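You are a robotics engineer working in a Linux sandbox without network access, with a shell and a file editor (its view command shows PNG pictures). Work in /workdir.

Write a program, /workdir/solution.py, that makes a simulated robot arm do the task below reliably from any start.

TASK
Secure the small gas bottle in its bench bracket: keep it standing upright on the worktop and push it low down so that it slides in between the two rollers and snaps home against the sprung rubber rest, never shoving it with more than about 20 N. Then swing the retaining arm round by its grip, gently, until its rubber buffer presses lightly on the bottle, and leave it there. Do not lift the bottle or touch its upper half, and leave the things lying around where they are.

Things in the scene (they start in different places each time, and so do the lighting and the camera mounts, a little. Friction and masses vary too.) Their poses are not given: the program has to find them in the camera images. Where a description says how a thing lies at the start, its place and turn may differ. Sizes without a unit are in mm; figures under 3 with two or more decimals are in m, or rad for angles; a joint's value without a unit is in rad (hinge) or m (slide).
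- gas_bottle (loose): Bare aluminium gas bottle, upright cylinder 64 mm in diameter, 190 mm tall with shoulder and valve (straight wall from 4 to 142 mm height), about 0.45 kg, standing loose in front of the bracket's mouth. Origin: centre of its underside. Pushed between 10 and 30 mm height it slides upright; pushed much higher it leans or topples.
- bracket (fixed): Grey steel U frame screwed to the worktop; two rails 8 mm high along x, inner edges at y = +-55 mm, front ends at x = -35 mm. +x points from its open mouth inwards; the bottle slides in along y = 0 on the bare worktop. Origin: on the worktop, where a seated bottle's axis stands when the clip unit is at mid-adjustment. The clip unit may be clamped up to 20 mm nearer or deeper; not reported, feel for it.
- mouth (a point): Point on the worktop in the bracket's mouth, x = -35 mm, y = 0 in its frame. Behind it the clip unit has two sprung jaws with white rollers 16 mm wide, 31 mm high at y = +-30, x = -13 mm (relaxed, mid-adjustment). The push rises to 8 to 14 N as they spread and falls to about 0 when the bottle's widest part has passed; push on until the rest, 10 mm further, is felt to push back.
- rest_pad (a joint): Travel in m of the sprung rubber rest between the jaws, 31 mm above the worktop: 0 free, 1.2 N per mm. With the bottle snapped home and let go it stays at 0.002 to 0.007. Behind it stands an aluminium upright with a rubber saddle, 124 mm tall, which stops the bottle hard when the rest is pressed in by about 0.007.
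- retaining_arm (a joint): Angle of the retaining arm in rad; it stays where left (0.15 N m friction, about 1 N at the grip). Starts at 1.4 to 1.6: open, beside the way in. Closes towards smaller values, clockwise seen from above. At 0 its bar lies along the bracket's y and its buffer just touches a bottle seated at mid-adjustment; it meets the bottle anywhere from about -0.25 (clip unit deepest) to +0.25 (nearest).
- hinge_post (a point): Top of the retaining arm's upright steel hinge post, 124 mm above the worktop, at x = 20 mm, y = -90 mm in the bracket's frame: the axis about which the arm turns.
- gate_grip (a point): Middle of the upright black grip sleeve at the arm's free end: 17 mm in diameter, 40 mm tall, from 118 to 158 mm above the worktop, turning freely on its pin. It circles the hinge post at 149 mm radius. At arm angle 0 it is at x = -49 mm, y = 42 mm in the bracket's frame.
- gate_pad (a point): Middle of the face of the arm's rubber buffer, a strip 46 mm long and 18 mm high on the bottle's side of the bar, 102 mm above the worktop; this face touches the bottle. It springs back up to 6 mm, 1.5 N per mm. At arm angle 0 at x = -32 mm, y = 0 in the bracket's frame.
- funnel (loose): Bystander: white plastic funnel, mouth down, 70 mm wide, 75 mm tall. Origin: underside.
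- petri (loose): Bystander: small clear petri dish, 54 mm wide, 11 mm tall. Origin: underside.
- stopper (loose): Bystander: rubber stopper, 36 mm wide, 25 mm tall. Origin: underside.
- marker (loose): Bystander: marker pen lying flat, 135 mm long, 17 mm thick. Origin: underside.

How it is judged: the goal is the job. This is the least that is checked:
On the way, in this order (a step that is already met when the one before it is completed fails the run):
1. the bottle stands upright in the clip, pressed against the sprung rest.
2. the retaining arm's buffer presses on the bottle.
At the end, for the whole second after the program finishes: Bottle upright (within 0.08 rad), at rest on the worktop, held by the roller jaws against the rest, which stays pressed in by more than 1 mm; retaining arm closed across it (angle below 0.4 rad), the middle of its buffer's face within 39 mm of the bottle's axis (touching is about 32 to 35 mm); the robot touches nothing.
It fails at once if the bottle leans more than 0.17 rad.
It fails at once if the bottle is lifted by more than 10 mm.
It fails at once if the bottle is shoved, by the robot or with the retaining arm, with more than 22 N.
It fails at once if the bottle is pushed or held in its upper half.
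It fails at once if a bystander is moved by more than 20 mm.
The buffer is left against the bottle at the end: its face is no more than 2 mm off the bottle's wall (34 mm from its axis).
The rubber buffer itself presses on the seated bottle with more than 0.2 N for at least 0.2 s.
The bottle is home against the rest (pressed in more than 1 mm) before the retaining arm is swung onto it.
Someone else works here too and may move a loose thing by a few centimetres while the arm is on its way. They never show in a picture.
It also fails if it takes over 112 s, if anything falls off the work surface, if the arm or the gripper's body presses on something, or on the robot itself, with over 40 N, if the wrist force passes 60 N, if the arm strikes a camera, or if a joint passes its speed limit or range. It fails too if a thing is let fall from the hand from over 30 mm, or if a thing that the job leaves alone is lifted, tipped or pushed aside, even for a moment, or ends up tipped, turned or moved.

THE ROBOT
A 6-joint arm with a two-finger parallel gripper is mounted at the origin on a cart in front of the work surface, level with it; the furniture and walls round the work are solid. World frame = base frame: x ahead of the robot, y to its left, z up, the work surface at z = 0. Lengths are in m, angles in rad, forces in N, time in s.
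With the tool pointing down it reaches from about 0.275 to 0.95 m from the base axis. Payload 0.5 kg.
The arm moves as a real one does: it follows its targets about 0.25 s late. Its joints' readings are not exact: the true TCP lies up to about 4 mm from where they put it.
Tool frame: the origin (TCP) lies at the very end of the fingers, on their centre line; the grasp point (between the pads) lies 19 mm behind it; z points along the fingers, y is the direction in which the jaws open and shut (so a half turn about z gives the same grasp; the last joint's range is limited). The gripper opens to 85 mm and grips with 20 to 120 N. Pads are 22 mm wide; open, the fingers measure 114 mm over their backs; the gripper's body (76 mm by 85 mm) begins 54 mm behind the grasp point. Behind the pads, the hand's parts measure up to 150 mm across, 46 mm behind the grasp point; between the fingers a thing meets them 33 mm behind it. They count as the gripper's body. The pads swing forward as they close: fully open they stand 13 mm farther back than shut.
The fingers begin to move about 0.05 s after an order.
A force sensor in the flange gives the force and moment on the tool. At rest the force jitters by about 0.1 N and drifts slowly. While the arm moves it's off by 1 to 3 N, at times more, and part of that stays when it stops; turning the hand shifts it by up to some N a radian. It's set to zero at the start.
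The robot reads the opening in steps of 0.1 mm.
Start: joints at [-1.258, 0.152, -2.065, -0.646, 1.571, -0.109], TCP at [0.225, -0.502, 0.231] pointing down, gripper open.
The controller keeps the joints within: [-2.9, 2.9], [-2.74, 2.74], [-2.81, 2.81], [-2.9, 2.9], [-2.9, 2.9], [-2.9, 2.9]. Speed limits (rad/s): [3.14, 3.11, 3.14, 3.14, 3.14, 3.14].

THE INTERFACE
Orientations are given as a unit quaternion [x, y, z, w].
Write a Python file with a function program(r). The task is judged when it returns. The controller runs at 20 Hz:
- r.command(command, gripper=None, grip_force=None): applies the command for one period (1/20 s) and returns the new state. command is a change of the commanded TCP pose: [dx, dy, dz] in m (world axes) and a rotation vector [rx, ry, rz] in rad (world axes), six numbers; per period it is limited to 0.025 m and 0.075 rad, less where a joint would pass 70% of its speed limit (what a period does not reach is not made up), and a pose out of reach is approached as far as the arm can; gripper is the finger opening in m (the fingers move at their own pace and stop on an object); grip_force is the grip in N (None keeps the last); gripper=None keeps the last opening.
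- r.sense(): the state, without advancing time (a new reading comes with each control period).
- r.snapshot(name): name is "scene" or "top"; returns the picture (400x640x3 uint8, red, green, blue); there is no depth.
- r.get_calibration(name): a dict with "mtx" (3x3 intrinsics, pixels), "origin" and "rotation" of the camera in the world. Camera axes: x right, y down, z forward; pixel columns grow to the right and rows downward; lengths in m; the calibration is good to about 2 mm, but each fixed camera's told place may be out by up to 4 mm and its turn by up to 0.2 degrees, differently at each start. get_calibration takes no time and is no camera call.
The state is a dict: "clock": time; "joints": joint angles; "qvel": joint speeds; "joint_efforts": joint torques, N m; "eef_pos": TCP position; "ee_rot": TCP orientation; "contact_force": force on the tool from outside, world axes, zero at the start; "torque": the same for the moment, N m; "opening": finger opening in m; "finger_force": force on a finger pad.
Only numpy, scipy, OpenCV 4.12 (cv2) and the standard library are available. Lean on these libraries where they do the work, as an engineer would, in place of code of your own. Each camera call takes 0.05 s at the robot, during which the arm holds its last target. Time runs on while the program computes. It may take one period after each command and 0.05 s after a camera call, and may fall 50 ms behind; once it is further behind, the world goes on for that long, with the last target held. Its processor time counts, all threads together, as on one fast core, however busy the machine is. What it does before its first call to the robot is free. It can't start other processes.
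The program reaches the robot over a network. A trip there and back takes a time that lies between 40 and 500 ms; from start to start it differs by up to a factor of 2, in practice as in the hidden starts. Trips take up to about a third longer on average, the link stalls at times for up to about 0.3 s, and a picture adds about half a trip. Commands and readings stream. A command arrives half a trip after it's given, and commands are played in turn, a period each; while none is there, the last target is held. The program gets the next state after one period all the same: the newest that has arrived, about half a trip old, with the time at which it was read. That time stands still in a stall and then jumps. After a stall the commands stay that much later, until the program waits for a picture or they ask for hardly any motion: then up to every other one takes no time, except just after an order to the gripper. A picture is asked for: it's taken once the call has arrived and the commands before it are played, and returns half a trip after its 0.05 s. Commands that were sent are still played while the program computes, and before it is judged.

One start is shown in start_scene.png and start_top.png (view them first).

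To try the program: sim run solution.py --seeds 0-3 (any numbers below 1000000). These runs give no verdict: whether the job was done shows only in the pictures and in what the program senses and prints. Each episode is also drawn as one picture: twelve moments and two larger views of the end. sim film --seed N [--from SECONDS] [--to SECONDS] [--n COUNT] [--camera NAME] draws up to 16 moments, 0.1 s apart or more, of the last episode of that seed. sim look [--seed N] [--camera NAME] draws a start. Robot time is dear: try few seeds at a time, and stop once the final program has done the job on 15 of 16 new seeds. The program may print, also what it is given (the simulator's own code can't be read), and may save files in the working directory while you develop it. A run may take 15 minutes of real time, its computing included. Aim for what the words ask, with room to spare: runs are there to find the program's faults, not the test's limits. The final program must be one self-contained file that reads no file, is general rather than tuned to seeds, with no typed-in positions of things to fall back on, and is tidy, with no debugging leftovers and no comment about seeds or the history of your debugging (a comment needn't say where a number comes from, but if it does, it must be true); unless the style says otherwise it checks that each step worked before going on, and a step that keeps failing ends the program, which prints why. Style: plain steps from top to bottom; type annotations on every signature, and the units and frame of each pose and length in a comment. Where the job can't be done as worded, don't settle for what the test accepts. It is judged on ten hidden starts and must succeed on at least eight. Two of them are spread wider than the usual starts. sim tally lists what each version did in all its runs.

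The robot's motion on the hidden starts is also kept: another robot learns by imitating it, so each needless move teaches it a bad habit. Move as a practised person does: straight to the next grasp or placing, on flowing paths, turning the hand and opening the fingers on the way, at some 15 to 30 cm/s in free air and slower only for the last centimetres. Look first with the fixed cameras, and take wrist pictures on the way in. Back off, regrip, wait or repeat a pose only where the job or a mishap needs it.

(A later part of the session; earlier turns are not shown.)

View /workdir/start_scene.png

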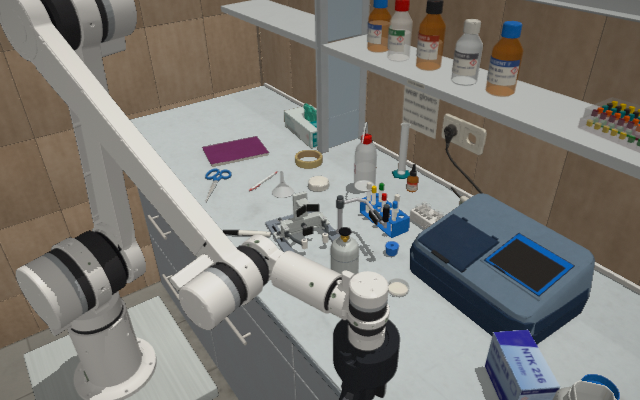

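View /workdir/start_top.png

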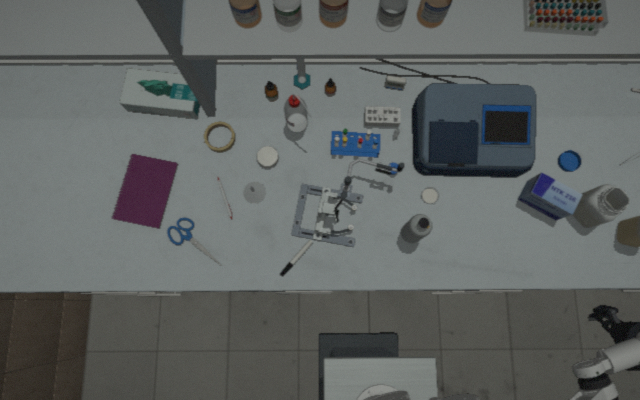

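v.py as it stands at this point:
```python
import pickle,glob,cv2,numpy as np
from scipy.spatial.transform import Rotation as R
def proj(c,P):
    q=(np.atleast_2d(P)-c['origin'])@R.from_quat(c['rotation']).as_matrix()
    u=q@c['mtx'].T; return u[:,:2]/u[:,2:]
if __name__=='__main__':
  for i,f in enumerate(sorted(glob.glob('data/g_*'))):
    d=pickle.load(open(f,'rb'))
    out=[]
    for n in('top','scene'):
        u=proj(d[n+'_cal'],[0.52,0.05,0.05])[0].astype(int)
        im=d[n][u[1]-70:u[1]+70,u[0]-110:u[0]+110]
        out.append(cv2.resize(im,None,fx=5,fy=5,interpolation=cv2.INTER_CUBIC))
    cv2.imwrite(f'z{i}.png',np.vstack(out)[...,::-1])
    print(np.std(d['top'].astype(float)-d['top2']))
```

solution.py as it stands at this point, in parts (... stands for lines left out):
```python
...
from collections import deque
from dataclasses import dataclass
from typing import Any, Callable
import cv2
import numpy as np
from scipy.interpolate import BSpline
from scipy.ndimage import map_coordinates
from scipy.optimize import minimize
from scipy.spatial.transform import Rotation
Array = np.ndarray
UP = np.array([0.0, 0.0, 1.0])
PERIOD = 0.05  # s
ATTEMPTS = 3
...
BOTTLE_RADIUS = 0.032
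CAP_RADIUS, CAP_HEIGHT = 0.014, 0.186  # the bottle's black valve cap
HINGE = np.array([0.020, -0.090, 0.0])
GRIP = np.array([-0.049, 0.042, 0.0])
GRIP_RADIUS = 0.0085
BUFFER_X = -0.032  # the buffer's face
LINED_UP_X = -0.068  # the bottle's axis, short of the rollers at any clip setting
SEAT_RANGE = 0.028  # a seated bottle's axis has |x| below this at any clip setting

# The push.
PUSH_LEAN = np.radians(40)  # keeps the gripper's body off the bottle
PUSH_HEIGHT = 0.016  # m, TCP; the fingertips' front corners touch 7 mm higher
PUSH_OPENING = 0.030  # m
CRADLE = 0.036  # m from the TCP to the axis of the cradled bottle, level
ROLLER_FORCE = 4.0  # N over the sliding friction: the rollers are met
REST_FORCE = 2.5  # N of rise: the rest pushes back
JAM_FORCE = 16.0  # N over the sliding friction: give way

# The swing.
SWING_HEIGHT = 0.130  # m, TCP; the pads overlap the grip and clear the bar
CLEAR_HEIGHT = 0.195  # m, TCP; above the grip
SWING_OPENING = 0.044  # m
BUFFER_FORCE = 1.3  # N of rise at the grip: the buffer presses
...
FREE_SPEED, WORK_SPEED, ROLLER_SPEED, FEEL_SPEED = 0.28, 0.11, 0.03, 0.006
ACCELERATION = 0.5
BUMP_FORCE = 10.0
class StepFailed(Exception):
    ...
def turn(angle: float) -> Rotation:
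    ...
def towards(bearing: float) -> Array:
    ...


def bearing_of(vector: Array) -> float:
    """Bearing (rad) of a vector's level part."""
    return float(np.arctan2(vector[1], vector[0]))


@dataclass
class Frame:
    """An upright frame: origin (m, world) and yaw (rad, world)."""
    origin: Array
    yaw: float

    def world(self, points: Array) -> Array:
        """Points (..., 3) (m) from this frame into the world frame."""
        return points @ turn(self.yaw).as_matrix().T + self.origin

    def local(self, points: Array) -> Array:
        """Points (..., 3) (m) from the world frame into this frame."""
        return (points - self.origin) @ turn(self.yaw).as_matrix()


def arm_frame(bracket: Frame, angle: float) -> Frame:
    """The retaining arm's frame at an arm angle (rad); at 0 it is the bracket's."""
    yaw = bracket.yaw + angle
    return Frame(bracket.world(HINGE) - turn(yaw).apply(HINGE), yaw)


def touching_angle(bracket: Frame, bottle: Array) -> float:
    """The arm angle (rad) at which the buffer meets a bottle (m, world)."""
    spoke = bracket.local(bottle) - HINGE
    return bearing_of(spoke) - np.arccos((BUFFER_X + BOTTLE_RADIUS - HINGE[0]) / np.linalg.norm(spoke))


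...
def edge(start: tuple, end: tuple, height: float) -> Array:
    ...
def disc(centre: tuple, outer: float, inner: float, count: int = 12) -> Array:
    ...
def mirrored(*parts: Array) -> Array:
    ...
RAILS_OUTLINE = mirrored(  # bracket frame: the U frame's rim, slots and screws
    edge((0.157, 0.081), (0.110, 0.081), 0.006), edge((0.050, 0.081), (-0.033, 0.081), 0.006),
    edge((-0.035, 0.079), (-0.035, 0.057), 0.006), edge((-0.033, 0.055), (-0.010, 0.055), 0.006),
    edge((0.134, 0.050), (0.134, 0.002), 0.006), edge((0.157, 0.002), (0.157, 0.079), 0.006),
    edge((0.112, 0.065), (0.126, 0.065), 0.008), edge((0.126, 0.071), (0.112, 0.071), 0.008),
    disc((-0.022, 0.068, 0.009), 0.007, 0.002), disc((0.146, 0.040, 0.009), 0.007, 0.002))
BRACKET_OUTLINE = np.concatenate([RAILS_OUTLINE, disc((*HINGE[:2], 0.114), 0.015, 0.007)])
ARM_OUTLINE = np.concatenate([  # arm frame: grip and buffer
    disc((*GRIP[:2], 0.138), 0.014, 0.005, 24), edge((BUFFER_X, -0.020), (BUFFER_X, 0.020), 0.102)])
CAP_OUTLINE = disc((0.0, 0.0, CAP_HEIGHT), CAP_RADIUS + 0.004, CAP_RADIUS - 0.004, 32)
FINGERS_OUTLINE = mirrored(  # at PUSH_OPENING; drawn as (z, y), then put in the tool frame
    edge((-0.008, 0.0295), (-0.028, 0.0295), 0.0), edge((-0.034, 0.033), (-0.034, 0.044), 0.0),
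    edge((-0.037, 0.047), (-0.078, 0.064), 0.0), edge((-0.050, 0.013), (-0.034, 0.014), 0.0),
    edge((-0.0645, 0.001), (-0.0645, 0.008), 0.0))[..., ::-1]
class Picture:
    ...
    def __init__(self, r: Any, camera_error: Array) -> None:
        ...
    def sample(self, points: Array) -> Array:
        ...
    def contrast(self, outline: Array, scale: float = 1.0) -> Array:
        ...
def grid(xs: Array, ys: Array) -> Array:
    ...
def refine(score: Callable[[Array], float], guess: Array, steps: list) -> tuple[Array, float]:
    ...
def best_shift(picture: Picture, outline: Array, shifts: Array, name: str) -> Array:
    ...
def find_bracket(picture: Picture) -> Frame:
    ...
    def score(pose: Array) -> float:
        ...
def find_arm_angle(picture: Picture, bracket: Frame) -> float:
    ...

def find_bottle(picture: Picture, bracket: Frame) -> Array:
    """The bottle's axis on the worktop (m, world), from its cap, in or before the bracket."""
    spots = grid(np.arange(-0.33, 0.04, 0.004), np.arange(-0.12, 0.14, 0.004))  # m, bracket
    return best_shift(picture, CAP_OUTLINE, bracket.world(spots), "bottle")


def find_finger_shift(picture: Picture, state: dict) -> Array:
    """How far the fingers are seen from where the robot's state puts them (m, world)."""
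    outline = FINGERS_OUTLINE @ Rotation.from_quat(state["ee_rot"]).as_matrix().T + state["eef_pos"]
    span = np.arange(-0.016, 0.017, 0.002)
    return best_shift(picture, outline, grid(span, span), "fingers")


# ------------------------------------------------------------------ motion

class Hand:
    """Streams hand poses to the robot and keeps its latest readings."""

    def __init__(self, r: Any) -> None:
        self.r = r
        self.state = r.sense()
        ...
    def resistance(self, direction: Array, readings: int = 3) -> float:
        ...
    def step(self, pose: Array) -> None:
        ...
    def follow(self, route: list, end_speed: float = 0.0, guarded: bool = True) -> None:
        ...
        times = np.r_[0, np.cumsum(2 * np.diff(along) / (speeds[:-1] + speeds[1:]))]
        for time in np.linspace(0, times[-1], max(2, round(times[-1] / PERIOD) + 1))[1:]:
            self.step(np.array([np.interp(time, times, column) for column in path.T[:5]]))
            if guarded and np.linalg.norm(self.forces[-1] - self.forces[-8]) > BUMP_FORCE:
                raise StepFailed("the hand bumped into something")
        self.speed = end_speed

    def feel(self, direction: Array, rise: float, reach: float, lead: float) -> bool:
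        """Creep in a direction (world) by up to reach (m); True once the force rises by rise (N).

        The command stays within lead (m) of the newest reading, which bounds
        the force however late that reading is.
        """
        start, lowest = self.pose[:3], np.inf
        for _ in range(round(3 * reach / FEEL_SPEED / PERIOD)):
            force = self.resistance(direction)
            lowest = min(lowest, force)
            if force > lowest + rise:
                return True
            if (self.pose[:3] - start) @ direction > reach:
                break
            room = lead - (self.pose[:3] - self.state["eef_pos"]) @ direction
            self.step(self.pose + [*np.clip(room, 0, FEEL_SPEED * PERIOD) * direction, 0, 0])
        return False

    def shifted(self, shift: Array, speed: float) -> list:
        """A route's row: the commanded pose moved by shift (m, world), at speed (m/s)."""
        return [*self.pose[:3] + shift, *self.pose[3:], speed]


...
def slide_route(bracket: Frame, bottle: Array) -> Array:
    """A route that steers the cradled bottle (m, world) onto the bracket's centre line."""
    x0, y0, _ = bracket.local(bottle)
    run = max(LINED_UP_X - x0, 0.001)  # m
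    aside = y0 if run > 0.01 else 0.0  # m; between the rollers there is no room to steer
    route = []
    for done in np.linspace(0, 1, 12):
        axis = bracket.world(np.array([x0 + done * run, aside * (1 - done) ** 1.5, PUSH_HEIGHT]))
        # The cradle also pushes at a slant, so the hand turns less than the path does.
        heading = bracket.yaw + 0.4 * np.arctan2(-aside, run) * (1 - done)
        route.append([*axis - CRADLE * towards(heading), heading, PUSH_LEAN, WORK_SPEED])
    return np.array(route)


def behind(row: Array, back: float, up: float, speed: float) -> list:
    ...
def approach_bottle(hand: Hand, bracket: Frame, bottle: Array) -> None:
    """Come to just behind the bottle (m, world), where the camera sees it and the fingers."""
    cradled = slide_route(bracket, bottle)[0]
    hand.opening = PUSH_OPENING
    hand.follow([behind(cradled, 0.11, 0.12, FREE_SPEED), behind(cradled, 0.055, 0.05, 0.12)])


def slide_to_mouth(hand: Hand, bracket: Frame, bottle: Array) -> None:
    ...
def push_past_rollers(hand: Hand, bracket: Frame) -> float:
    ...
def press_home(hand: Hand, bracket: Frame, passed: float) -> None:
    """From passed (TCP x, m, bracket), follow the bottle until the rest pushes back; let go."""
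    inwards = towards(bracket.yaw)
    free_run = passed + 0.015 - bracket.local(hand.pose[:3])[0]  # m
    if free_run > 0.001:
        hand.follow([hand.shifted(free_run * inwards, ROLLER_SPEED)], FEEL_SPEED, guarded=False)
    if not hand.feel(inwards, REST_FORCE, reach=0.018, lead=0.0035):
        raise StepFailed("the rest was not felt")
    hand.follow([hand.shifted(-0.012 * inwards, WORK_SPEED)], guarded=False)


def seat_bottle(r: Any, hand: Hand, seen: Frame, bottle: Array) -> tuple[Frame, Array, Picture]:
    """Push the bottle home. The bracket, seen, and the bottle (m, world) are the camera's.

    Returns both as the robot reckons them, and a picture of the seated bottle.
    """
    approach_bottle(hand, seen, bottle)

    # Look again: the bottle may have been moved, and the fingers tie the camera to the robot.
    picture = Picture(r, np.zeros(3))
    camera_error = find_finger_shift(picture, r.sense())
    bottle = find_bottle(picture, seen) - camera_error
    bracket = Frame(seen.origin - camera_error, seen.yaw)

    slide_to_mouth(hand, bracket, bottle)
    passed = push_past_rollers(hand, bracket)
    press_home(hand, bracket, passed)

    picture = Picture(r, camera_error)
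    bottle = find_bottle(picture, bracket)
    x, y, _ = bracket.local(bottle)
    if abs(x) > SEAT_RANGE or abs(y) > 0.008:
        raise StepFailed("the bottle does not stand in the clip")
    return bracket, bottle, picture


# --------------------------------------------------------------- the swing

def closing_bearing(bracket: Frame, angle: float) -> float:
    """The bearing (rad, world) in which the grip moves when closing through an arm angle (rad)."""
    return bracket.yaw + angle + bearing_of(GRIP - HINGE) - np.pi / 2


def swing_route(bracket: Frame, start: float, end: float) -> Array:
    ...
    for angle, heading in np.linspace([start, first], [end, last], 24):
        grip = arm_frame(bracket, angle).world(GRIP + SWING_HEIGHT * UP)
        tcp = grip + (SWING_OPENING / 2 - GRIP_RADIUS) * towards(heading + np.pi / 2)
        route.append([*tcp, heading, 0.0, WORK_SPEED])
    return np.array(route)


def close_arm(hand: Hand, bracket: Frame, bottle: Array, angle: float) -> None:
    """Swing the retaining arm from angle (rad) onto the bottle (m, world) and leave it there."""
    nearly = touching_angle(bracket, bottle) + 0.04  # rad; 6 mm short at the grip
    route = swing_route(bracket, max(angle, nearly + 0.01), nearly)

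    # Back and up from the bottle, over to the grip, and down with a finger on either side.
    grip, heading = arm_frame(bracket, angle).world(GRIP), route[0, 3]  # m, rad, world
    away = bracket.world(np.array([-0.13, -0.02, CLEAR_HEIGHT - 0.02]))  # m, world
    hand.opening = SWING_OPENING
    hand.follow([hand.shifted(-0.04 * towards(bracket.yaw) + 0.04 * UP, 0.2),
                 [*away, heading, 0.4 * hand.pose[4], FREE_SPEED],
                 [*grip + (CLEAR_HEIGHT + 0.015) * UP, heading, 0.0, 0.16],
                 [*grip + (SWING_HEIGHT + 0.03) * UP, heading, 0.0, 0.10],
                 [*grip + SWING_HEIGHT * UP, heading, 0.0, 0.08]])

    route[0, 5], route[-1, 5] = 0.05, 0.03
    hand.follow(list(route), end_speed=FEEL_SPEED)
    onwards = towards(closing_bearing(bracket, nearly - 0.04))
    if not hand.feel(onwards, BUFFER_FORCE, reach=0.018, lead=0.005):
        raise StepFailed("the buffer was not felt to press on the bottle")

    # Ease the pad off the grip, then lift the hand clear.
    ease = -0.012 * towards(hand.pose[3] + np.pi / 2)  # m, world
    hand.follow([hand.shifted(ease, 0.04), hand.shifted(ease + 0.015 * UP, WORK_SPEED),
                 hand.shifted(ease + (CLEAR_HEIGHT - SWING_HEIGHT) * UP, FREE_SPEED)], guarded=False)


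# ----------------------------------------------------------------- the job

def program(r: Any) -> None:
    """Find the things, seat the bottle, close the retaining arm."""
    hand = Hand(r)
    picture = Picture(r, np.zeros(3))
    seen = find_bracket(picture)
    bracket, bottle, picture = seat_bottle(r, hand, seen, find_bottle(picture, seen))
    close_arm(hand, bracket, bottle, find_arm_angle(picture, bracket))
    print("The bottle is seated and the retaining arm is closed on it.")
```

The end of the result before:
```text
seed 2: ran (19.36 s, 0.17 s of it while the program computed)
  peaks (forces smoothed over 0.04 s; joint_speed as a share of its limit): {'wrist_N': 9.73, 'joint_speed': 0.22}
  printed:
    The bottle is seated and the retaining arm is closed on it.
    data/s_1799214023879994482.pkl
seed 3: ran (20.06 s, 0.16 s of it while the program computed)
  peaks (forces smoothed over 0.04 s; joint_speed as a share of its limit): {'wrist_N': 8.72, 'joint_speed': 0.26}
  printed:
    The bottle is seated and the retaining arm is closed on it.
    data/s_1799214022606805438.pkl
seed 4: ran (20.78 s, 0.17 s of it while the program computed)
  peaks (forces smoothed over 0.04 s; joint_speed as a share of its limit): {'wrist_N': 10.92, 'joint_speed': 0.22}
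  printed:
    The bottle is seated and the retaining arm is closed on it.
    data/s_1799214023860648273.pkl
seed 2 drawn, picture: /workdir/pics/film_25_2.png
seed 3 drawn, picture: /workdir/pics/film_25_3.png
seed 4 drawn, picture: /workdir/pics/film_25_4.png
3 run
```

```bash
cd /workdir; cat > o1.txt <<'E'
seed 2: data/s_1799214023879994482.pkl
seed 3: data/s_1799214022606805438.pkl
seed 4: data/s_1799214023860648273.pkl
E
python3 rep.py o1.txt
```

View /workdir/a.png

View /workdir/pics/film_25_3.png

```text
seed 2 T 15.9 br [481.5 136.4] 95 err [  4.4 -13.5] bottle [-184.1   31. ] moved [ 0.3 -0.1] seated [-11.8  -1. ] q6max 2.15 stall 0.34
   push: peak roll 8.3 rest 6.9 |F| 8.5; fall x -47.7, feel start -40.2, stop x -23.4 (2.3s)
   swing: ok True peak 2.6, trigger at -8.1 max -6.6 mm past touch (0.7s) END bottle [-11.6   1. ] gap -2.1 mm ang 0.10 q 0.41
seed 3 T 16.8 br [451.  188.6] 92 err [  1.1 -15.5] bottle [-181.2    2.7] moved [-0.4 -0.2] seated [5.6 0.1] q6max 2.60 stall 0.34
   push: peak roll 6.8 rest 7.0 |F| 7.5; fall x -27.9, feel start -21.4, stop x -3.6 (2.2s)
   swing: ok True peak 3.3, trigger at -9.7 max -7.6 mm past touch (0.5s) END bottle [5.4 0.3] gap -0.0 mm ang -0.06 q 0.61
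seed 4 T 17.6 br [474.5 167.9] 93 err [ -2.7 -10.1] bottle [-163.8  -26. ] moved [-0.4 -0. ] seated [13.1 -1.5] q6max 2.62 stall 0.32
   push: peak roll 9.7 rest 7.2 |F| 9.7; fall x -23.8, feel start -22.2, stop x 3.9 (2.8s)
   swing: ok True peak 2.4, trigger at -9.0 max -7.3 mm past touch (0.5s) END bottle [13.4 -0.3] gap -1.0 mm ang -0.16 q 0.55
```

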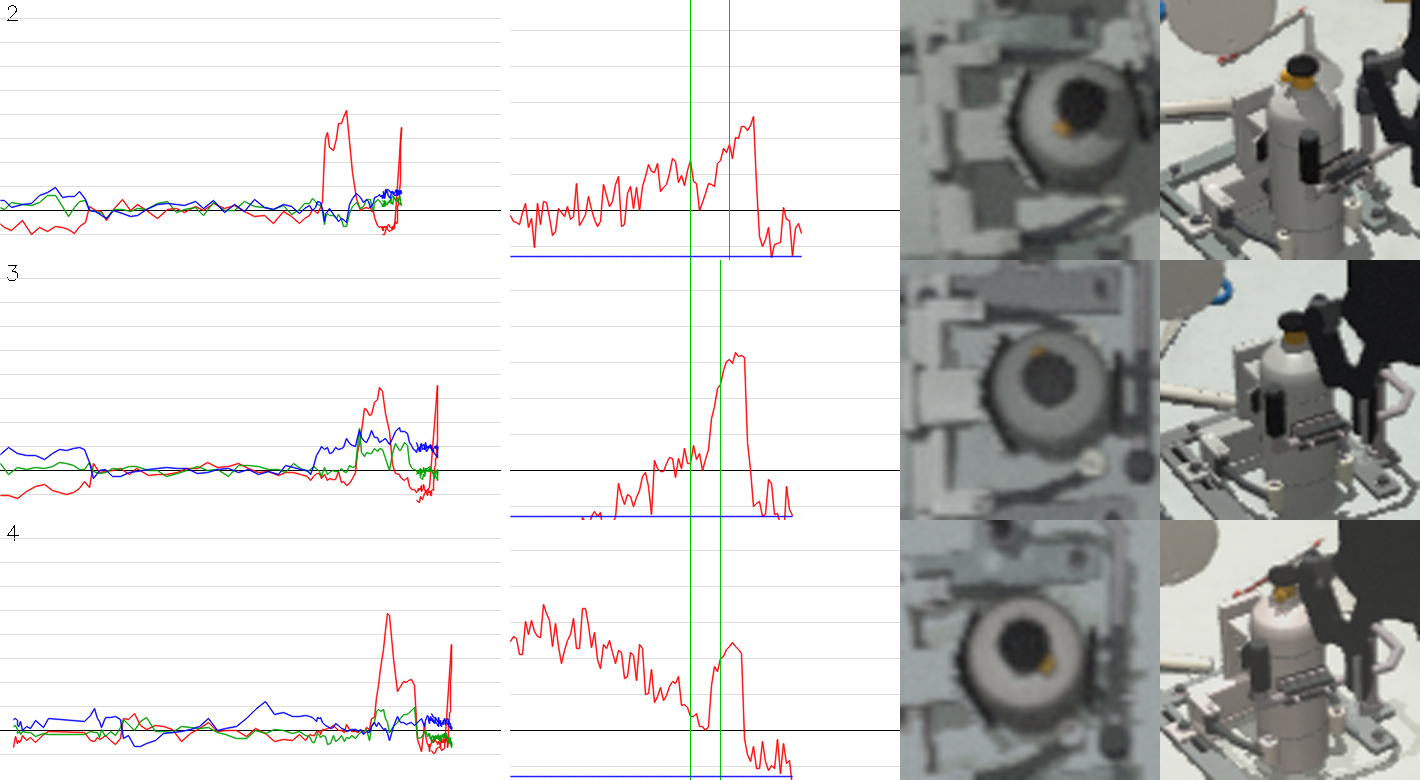

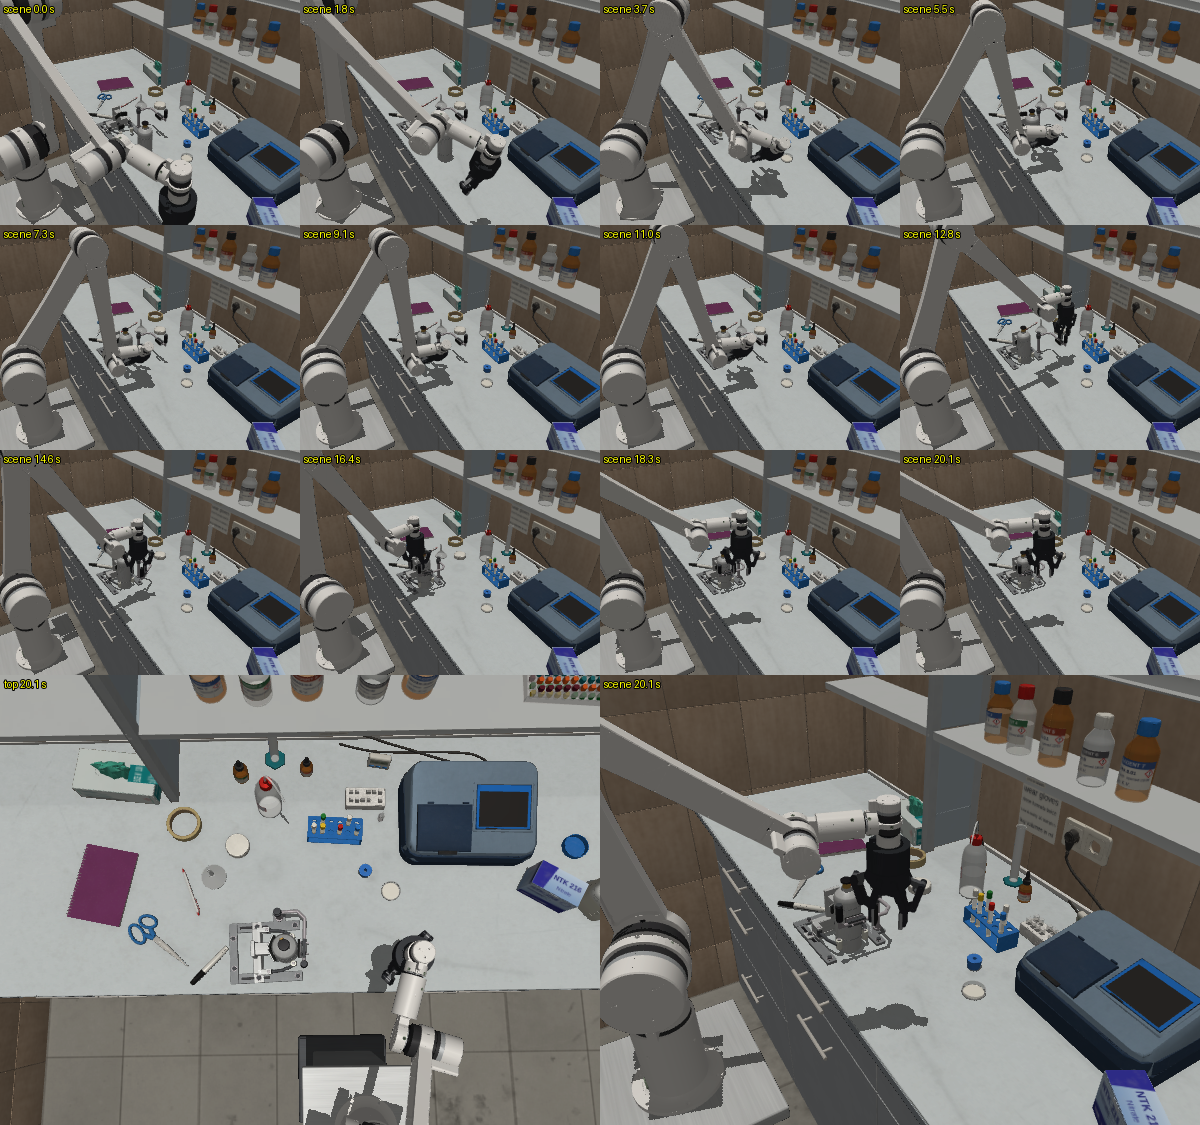

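```bash
cd /workdir; cat > fv2.py <<'E'
import pickle,glob
from solution import *
from v import proj
np.set_printoptions(precision=1,suppress=True,linewidth=220)
class F:
    def __init__(s,p): s.p=p
    def snapshot(s,n): return s.p[1]
    def get_calibration(s,n): return s.p[2]
o=[]
for f,k in [(f,k) for f in sorted(glob.glob('data/r_*')) for k in (1,2)]+[(f,1) for f in sorted(glob.glob('data/s_*'))]:
    L=pickle.load(open(f,'rb'));pic=L['pics'][k];s=pic[3];i=pic[4]
    e=find_finger_shift(Picture(F(pic),np.zeros(3)),s)
    print(f,k,e*1e3)
    for t in [L['log'][i-2][1],L['log'][i-1][1],s]+[L['log'][i+j][1] for j in range(5)]: print('   %.3f'%t['clock'],t['eef_pos']*1e3,t['opening'],'*' if t is s else '')
    out=(FINGERS_OUTLINE @ Rotation.from_quat(s["ee_rot"]).as_matrix().T + s["eef_pos"]+e).mean(1)
    u=proj(pic[2],s['eef_pos'])[0].astype(int)+[10,0]; z=cv2.resize(pic[1][u[1]-35:u[1]+35,u[0]-35:u[0]+35],None,fx=6,fy=6,interpolation=cv2.INTER_CUBIC)
    for w in (proj(pic[2],out)-u+35.5)*6: cv2.circle(z,tuple(w.astype(int)),1,(255,0,0),-1)
    o.append(z)
cv2.imwrite('a.png',np.hstack(o[-4:])[...,::-1])
E
python3 fv2.py
```

View /workdir/a.png

```text
data/r_1799213714552803550.pkl 1 [-5.1 -6.1  0. ]
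   2.900 [ 443.7 -124.2   81.5] 0.030044 
   2.958 [ 447.7 -117.    78.5] 0.030044 
   3.267 [459.6 -94.1  68.4] 0.030044 *
   3.317 [460.2 -92.7  67.6] 0.030044 
   3.358 [460.5 -91.9  67.1] 0.030044 
   3.417 [460.9 -91.2  66.8] 0.030044 
   3.467 [461.2 -90.8  66.5] 0.030044 
   3.508 [461.3 -90.6  66.4] 0.030044 
data/r_1799213714552803550.pkl 2 [-2.4  1.3  0. ]
   3.817 [461.4 -89.9  65.9] 0.030044 
   3.867 [461.4 -89.9  65.8] 0.030044 
   4.175 [461.4 -89.7  65.7] 0.030044 *
   4.517 [461.4 -89.7  65.7] 0.030044 
   4.567 [461.4 -89.7  65.7] 0.030044 
   4.608 [461.4 -89.7  65.7] 0.030044 
   4.667 [461.4 -89.7  65.7] 0.030044 
   4.717 [461.4 -89.7  65.7] 0.030044 
data/r_1799213715422642198.pkl 1 [-0.1 -9.7  0. ]
   2.908 [ 413.7 -179.6   80. ] 0.030044 
   2.942 [ 415.6 -176.2   78.4] 0.030044 
   3.233 [ 425.4 -157.    68.2] 0.030044 *
   3.283 [ 426.  -155.7   67.4] 0.030044 
   3.342 [ 426.5 -154.7   66.8] 0.030044 
   3.392 [ 426.9 -154.2   66.6] 0.030044 
   3.442 [ 427.1 -153.9   66.4] 0.030044 
   3.483 [ 427.2 -153.7   66.3] 0.030044 
data/r_1799213715422642198.pkl 2 [ 1.8 -3.3  0. ]
   3.783 [ 427.4 -153.1   65.8] 0.030044 
   3.833 [ 427.4 -153.    65.8] 0.030044 
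   4.117 [ 427.4 -152.9   65.7] 0.030044 *
   4.433 [ 427.4 -152.9   65.7] 0.030044 
   4.483 [ 427.4 -152.9   65.7] 0.030044 
   4.525 [ 427.4 -152.9   65.7] 0.030044 
   4.583 [ 427.4 -152.9   65.7] 0.030044 
   4.625 [ 427.4 -152.9   65.7] 0.030044 
data/s_1799214022606805438.pkl 1 [  1.1 -15.5   0. ]
   2.892 [ 449.7 -120.5   98. ] 0.030044 
   2.942 [ 452.  -113.8   93.4] 0.030044 
   3.208 [457.4 -90.3  73.7] 0.030044 *
   3.258 [457.4 -88.4  71.6] 0.030044 
   3.308 [457.4 -87.   70.1] 0.030044 
   3.358 [457.5 -86.2  69.2] 0.030044 
   3.408 [457.6 -85.6  68.6] 0.030044 
   3.458 [457.7 -85.2  68.1] 0.030044 
data/s_1799214023860648273.pkl 1 [ -2.7 -10.1   0. ]
   3.042 [ 516.1 -116.2   93.7] 0.030044 
   3.092 [ 519.5 -110.4   89.4] 0.030044 
   3.325 [525.  -91.   72.8] 0.030044 *
   3.383 [524.8 -88.5  70.5] 0.030044 
   3.433 [524.8 -87.2  69.3] 0.030044 
   3.483 [525.  -86.4  68.6] 0.030044 
   3.533 [525.1 -85.9  68.2] 0.030044 
   3.583 [525.3 -85.5  67.9] 0.030044 
data/s_1799214023879994482.pkl 1 [  4.4 -13.5   0. ]
   2.767 [ 456.3 -179.3  100.5] 0.030044 
   2.817 [ 459.1 -172.7   95.6] 0.030044 
   3.108 [ 465.9 -147.1   72.9] 0.030044 *
   3.142 [ 465.9 -145.8   71.5] 0.030044 
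   3.208 [ 466.  -144.    69.6] 0.030044 
   3.258 [ 466.2 -143.2   68.9] 0.030044 
   3.300 [ 466.3 -142.8   68.4] 0.030044 
   3.358 [ 466.4 -142.4   68. ] 0.030044
```

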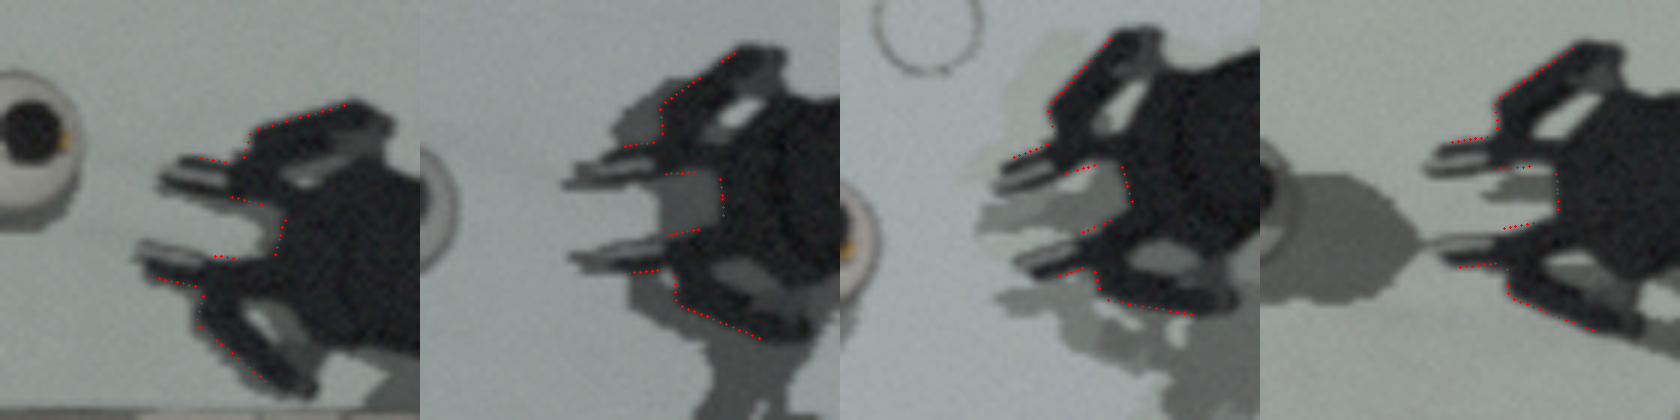

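```bash
cd /workdir; cat > ed.py <<'E'
s=open('solution.py').read()
def rp(a,b):
    global s
    assert s.count(a)==1,a
    s=s.replace(a,b)
rp('ROLLER_FORCE = 4.0','ROLLER_FORCE = 3.5')
rp('''def find_finger_shift(picture: Picture, state: dict) -> Array:
    """How far the fingers are seen from where the robot's state puts them (m, world)."""
    outline = FINGERS_OUTLINE @ Rotation.from_quat(state["ee_rot"]).as_matrix().T + state["eef_pos"]
''','''def find_finger_shift(picture: Picture, tcp: Array, rotation: Rotation) -> Array:
    """How far (m, world) the fingers are seen from the robot's reading of the TCP (m, world)."""
    outline = FINGERS_OUTLINE @ rotation.as_matrix().T + tcp
''')
rp('''    def feel(self, direction: Array, rise: float, reach: float, lead: float) -> bool:
        """Creep in a direction (world) by up to reach (m); True once the force rises by rise (N).

        The command stays within lead (m) of the newest reading, which bounds
        the force however late that reading is.
        """
        start, lowest = self.pose[:3], np.inf
        for _ in range(round(3 * reach / FEEL_SPEED / PERIOD)):
            force = self.resistance(direction)
            lowest = min(lowest, force)
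            if force > lowest + rise:
                return True
            if (self.pose[:3] - start) @ direction > reach:
                break
            room = lead - (self.pose[:3] - self.state["eef_pos"]) @ direction
            self.step(self.pose + [*np.clip(room, 0, FEEL_SPEED * PERIOD) * direction, 0, 0])
        return False
''','''    def catch_up(self) -> None:
        """Let the lagging arm come to within 5 mm of the commanded pose."""
        for _ in range(round(3.0 / PERIOD)):
            if np.linalg.norm(self.state["eef_pos"] - self.pose[:3]) < 0.005:
                return
            self.step(self.pose)
        raise StepFailed("the arm does not reach its pose")

    def feel(self, direction: Array, rise: float, span: tuple[float, float], lead: float) -> bool:
        """Creep in a direction (world); True once the force has risen by rise (N).

        The rise is expected within span (m on from the present command). The
        command stays within lead (m) of the newest reading, which bounds the
        force however late that reading is.
        """
        start, lowest = self.pose[:3], np.inf
        for _ in range(round(3 * span[1] / FEEL_SPEED / PERIOD)):
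            force, gone = self.resistance(direction), (self.state["eef_pos"] - start) @ direction
            lowest = min(lowest, force)
            if force > lowest + rise and gone > span[0]:
                return True
            if gone > span[1]:
                break
            room = gone + lead - (self.pose[:3] - start) @ direction
            self.step(self.pose + [*np.clip(room, 0, FEEL_SPEED * PERIOD) * direction, 0, 0])
        return False
''')
rp('''    x0, y0, _ = bracket.local(bottle)
    run = max(LINED_UP_X - x0, 0.001)  # m
    aside = y0 if run > 0.01 else 0.0  # m; between the rollers there is no room to steer
''','''    x0, y0, _ = bracket.local(bottle)
    run = max(LINED_UP_X - x0, 0.001)  # m
    if x0 > -SEAT_RANGE or abs(y0) > 0.012 + 1.5 * run:
        raise StepFailed("the bottle stands where it cannot be steered into the clip")
    aside = y0 if run > 0.01 else 0.0  # m; at the mouth the cradle centres the bottle
''')
rp('''behind(cradled, 0.055, 0.05, 0.12)])
''','''behind(cradled, 0.055, 0.05, 0.12)])
    hand.catch_up()
''')
rp('passed + 0.015','passed + 0.017')
rp('REST_FORCE, reach=0.018,','REST_FORCE, span=(-0.010, 0.016),')
rp('BUFFER_FORCE, reach=0.018,','BUFFER_FORCE, span=(0.003, 0.016),')
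a=s.index('def seat_bottle');b=s.index('# --------------------------------------------------------------- the swing')
s=s[:a]+'''def seat_bottle(r: Any, hand: Hand) -> Layout:
    """Find the bottle, push it home, and see that it stays there."""
    picture = Picture(r, np.zeros(3))
    seen = find_bracket(picture)
    approach_bottle(hand, seen, find_bottle(picture, seen))

    # Look again: the bottle may have been moved, and the fingers tie the camera to the robot.
    before = r.sense()["eef_pos"]  # m, world
    picture = Picture(r, np.zeros(3))
    tcp = (before + r.sense()["eef_pos"]) / 2  # m, world; the picture falls between the readings
    camera_error = find_finger_shift(picture, tcp, hand.rotation)
    bracket = Frame(seen.origin - camera_error, seen.yaw)

    slide_to_mouth(hand, bracket, find_bottle(picture, seen) - camera_error)
    passed = push_past_rollers(hand, bracket)
    press_home(hand, bracket, passed)
    return view_seated(r, bracket, camera_error)


'''+s[b:]
rp('''# ------------------------------------------------------------------ motion
''','''@dataclass
class Layout:
    """The things, with the bottle seated, as the robot reckons them."""
    bracket: Frame
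    bottle: Array  # m, world
    arm_angle: float  # rad
    camera_error: Array  # m, world


def view_seated(r: Any, bracket: Frame, camera_error: Array) -> Layout:
    """The layout in a new picture, which must show the bottle in the clip."""
    picture = Picture(r, camera_error)
    bottle = find_bottle(picture, bracket)
    x, y, _ = bracket.local(bottle)
    if abs(x) > SEAT_RANGE or abs(y) > 0.008:
        raise StepFailed("the bottle does not stand in the clip")
    return Layout(bracket, bottle, find_arm_angle(picture, bracket), camera_error)


# ------------------------------------------------------------------ motion
''')
rp('''def close_arm(hand: Hand, bracket: Frame, bottle: Array, angle: float) -> None:
    """Swing the retaining arm from angle (rad) onto the bottle (m, world) and leave it there."""
    nearly = touching_angle(bracket, bottle) + 0.04''','''def close_arm(hand: Hand, layout: Layout) -> None:
    """Swing the retaining arm onto the seated bottle and leave it there."""
    bracket, angle = layout.bracket, layout.arm_angle
    nearly = touching_angle(bracket, layout.bottle) + 0.04''')
a=s.index('def program(')
s=s[:a]+'''def back_away(hand: Hand, bracket: Frame | None = None) -> None:
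    """After a mishap, leave along the fingers' line; given the bracket, also uncover it."""
    route = [hand.shifted(hand.rotation.apply([0.0, 0.0, -0.075]), WORK_SPEED)]
    if bracket is not None:
        route += [[*route[0][:3] + 0.04 * UP, *route[0][3:]],
                  [*bracket.world(np.array([-0.28, 0.0, 0.24])), bracket.yaw, 0.0, FREE_SPEED]]
    hand.follow(route, guarded=False)


def program(r: Any) -> None:
    """Seat the bottle, then close the retaining arm; a step that fails is tried again."""
    hand = Hand(r)

    for _ in range(ATTEMPTS):
        try:
            layout = seat_bottle(r, hand)
            break
        except StepFailed as reason:
            print(f"Seating the bottle failed: {reason}.")
            if hand.pose[2] < 0.04:
                back_away(hand)
    else:
        print("Stopped: the bottle could not be seated.")
        return

    for attempt in range(ATTEMPTS):
        try:
            if attempt > 0:
                layout = view_seated(r, layout.bracket, layout.camera_error)
            close_arm(hand, layout)
            break
        except StepFailed as reason:
            print(f"Closing the retaining arm failed: {reason}.")
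            if hand.pose[2] < 0.23:
                back_away(hand, layout.bracket)
    else:
        print("Stopped: the retaining arm could not be closed.")
        return

    print("The bottle is seated and the retaining arm is closed on it.")
'''
open('solution.py','w').write(s)
E
python3 ed.py; cat > go.sh <<'E'
cat ${2:-solution.py} harness.py > dev.py; sim run dev.py --seeds $1 > o_$1.txt; grep -v -e drawn -e printed -e data/ o_$1.txt | sed 's/(forces.*limit)//'; python3 rep.py o_$1.txt
E
sh go.sh 5-10
```

View /workdir/a.png

```text
seed 5: ran (21.79 s, 0.15 s of it while the program computed)
  peaks : {'wrist_N': 8.61, 'joint_speed': 0.22}
    The bottle is seated and the retaining arm is closed on it.
seed 6: ran (22.4 s, 0.15 s of it while the program computed)
  peaks : {'wrist_N': 11.67, 'joint_speed': 0.23}
    The bottle is seated and the retaining arm is closed on it.
seed 7: ran (20.13 s, 0.14 s of it while the program computed)
  peaks : {'wrist_N': 9.13, 'joint_speed': 0.2}
    The bottle is seated and the retaining arm is closed on it.
seed 8: ran (22.23 s, 0.15 s of it while the program computed)
  peaks : {'wrist_N': 10.78, 'joint_speed': 0.27}
    The bottle is seated and the retaining arm is closed on it.
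seed 9: ran (21.55 s, 0.15 s of it while the program computed)
  peaks : {'wrist_N': 9.2, 'joint_speed': 0.22}
    The bottle is seated and the retaining arm is closed on it.
seed 10: ran (22.6 s, 0.16 s of it while the program computed)
  peaks : {'wrist_N': 9.63, 'joint_speed': 0.23}
    The bottle is seated and the retaining arm is closed on it.
6 run
seed 5 T 18.5 br [523.7 124.5] 88 err [-0.1 -3.5] bottle [-178.4   15.8] moved [-0.1  0.3] seated [17.2  1.3] q6max 2.67 stall 0.35
   push: peak roll 7.3 rest 7.0 |F| 8.0; fall x -5.9, feel start 1.6, stop x 15.9 (1.6s)
   swing: ok True peak 3.9, trigger at -3.1 max -1.4 mm past touch (1.6s) END bottle [16.8  2.8] gap -0.6 mm ang -0.19 q 0.67
seed 6 T 19.1 br [549.  208.5] 92 err [ 3.3 -4.1] bottle [-182.7   28.2] moved [ 0.2 -0.1] seated [14.  -0.6] q6max 2.71 stall 0.30
   push: peak roll 10.6 rest 6.4 |F| 11.2; fall x -14.3, feel start -6.9, stop x 12.5 (2.3s)
   swing: ok True peak 2.2, trigger at -3.0 max -0.8 mm past touch (1.6s) END bottle [13.9  0.4] gap -2.0 mm ang -0.18 q 0.41
seed 7 T 16.9 br [479.5  59.4] 92 err [ 4.2 -4.8] bottle [-201.6  -16.2] moved [-0.3  0.1] seated [-8.5  1.9] q6max 2.07 stall 0.32
   push: peak roll 7.8 rest 3.3 |F| 8.3; fall x -32.6, feel start -24.3, stop x -11.9 (1.2s)
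   swing: ok True peak 5.0, trigger at -2.9 max -1.4 mm past touch (1.7s) END bottle [-8.5  3.1] gap -0.7 mm ang 0.08 q 0.73
seed 8 T 18.9 br [514.  170.7] 80 err [-0.6 -3.4] bottle [-207.4   31.6] moved [-0.2  0. ] seated [-2.6 -0.6] q6max 2.63 stall 0.68
   push: peak roll 10.2 rest 6.1 |F| 10.3; fall x -31.8, feel start -25.5, stop x -2.0 (2.9s)
   swing: ok True peak 2.3, trigger at -2.2 max -0.5 mm past touch (1.6s) END bottle [-2.8  0.1] gap -1.3 mm ang 0.02 q 0.61
seed 9 T 18.4 br [462.  120.3] 94 err [ 6.6 -3.3] bottle [-207.9   -5.6] moved [0.1 0. ] seated [11.7  1.3] q6max 2.48 stall 0.30
   push: peak roll 8.5 rest 5.0 |F| 8.8; fall x -18.4, feel start -10.1, stop x 9.8 (2.5s)
   swing: ok True peak 4.5, trigger at -3.1 max -1.7 mm past touch (1.4s) END bottle [11.5  2.1] gap -0.9 mm ang -0.14 q 0.60
seed 10 T 19.1 br [481.7 201. ] 94 err [ 2.  -0.5] bottle [-164.8  -18.8] moved [-0.1  0.3] seated [4.2 0.6] q6max 2.53 stall 0.43
   push: peak roll 8.8 rest 6.6 |F| 9.2; fall x -18.2, feel start -11.5, stop x 4.8 (1.9s)
   swing: ok True peak 3.1, trigger at -3.0 max -0.9 mm past touch (1.7s) END bottle [3.7 0.9] gap -1.0 mm ang -0.05 q 0.51
```

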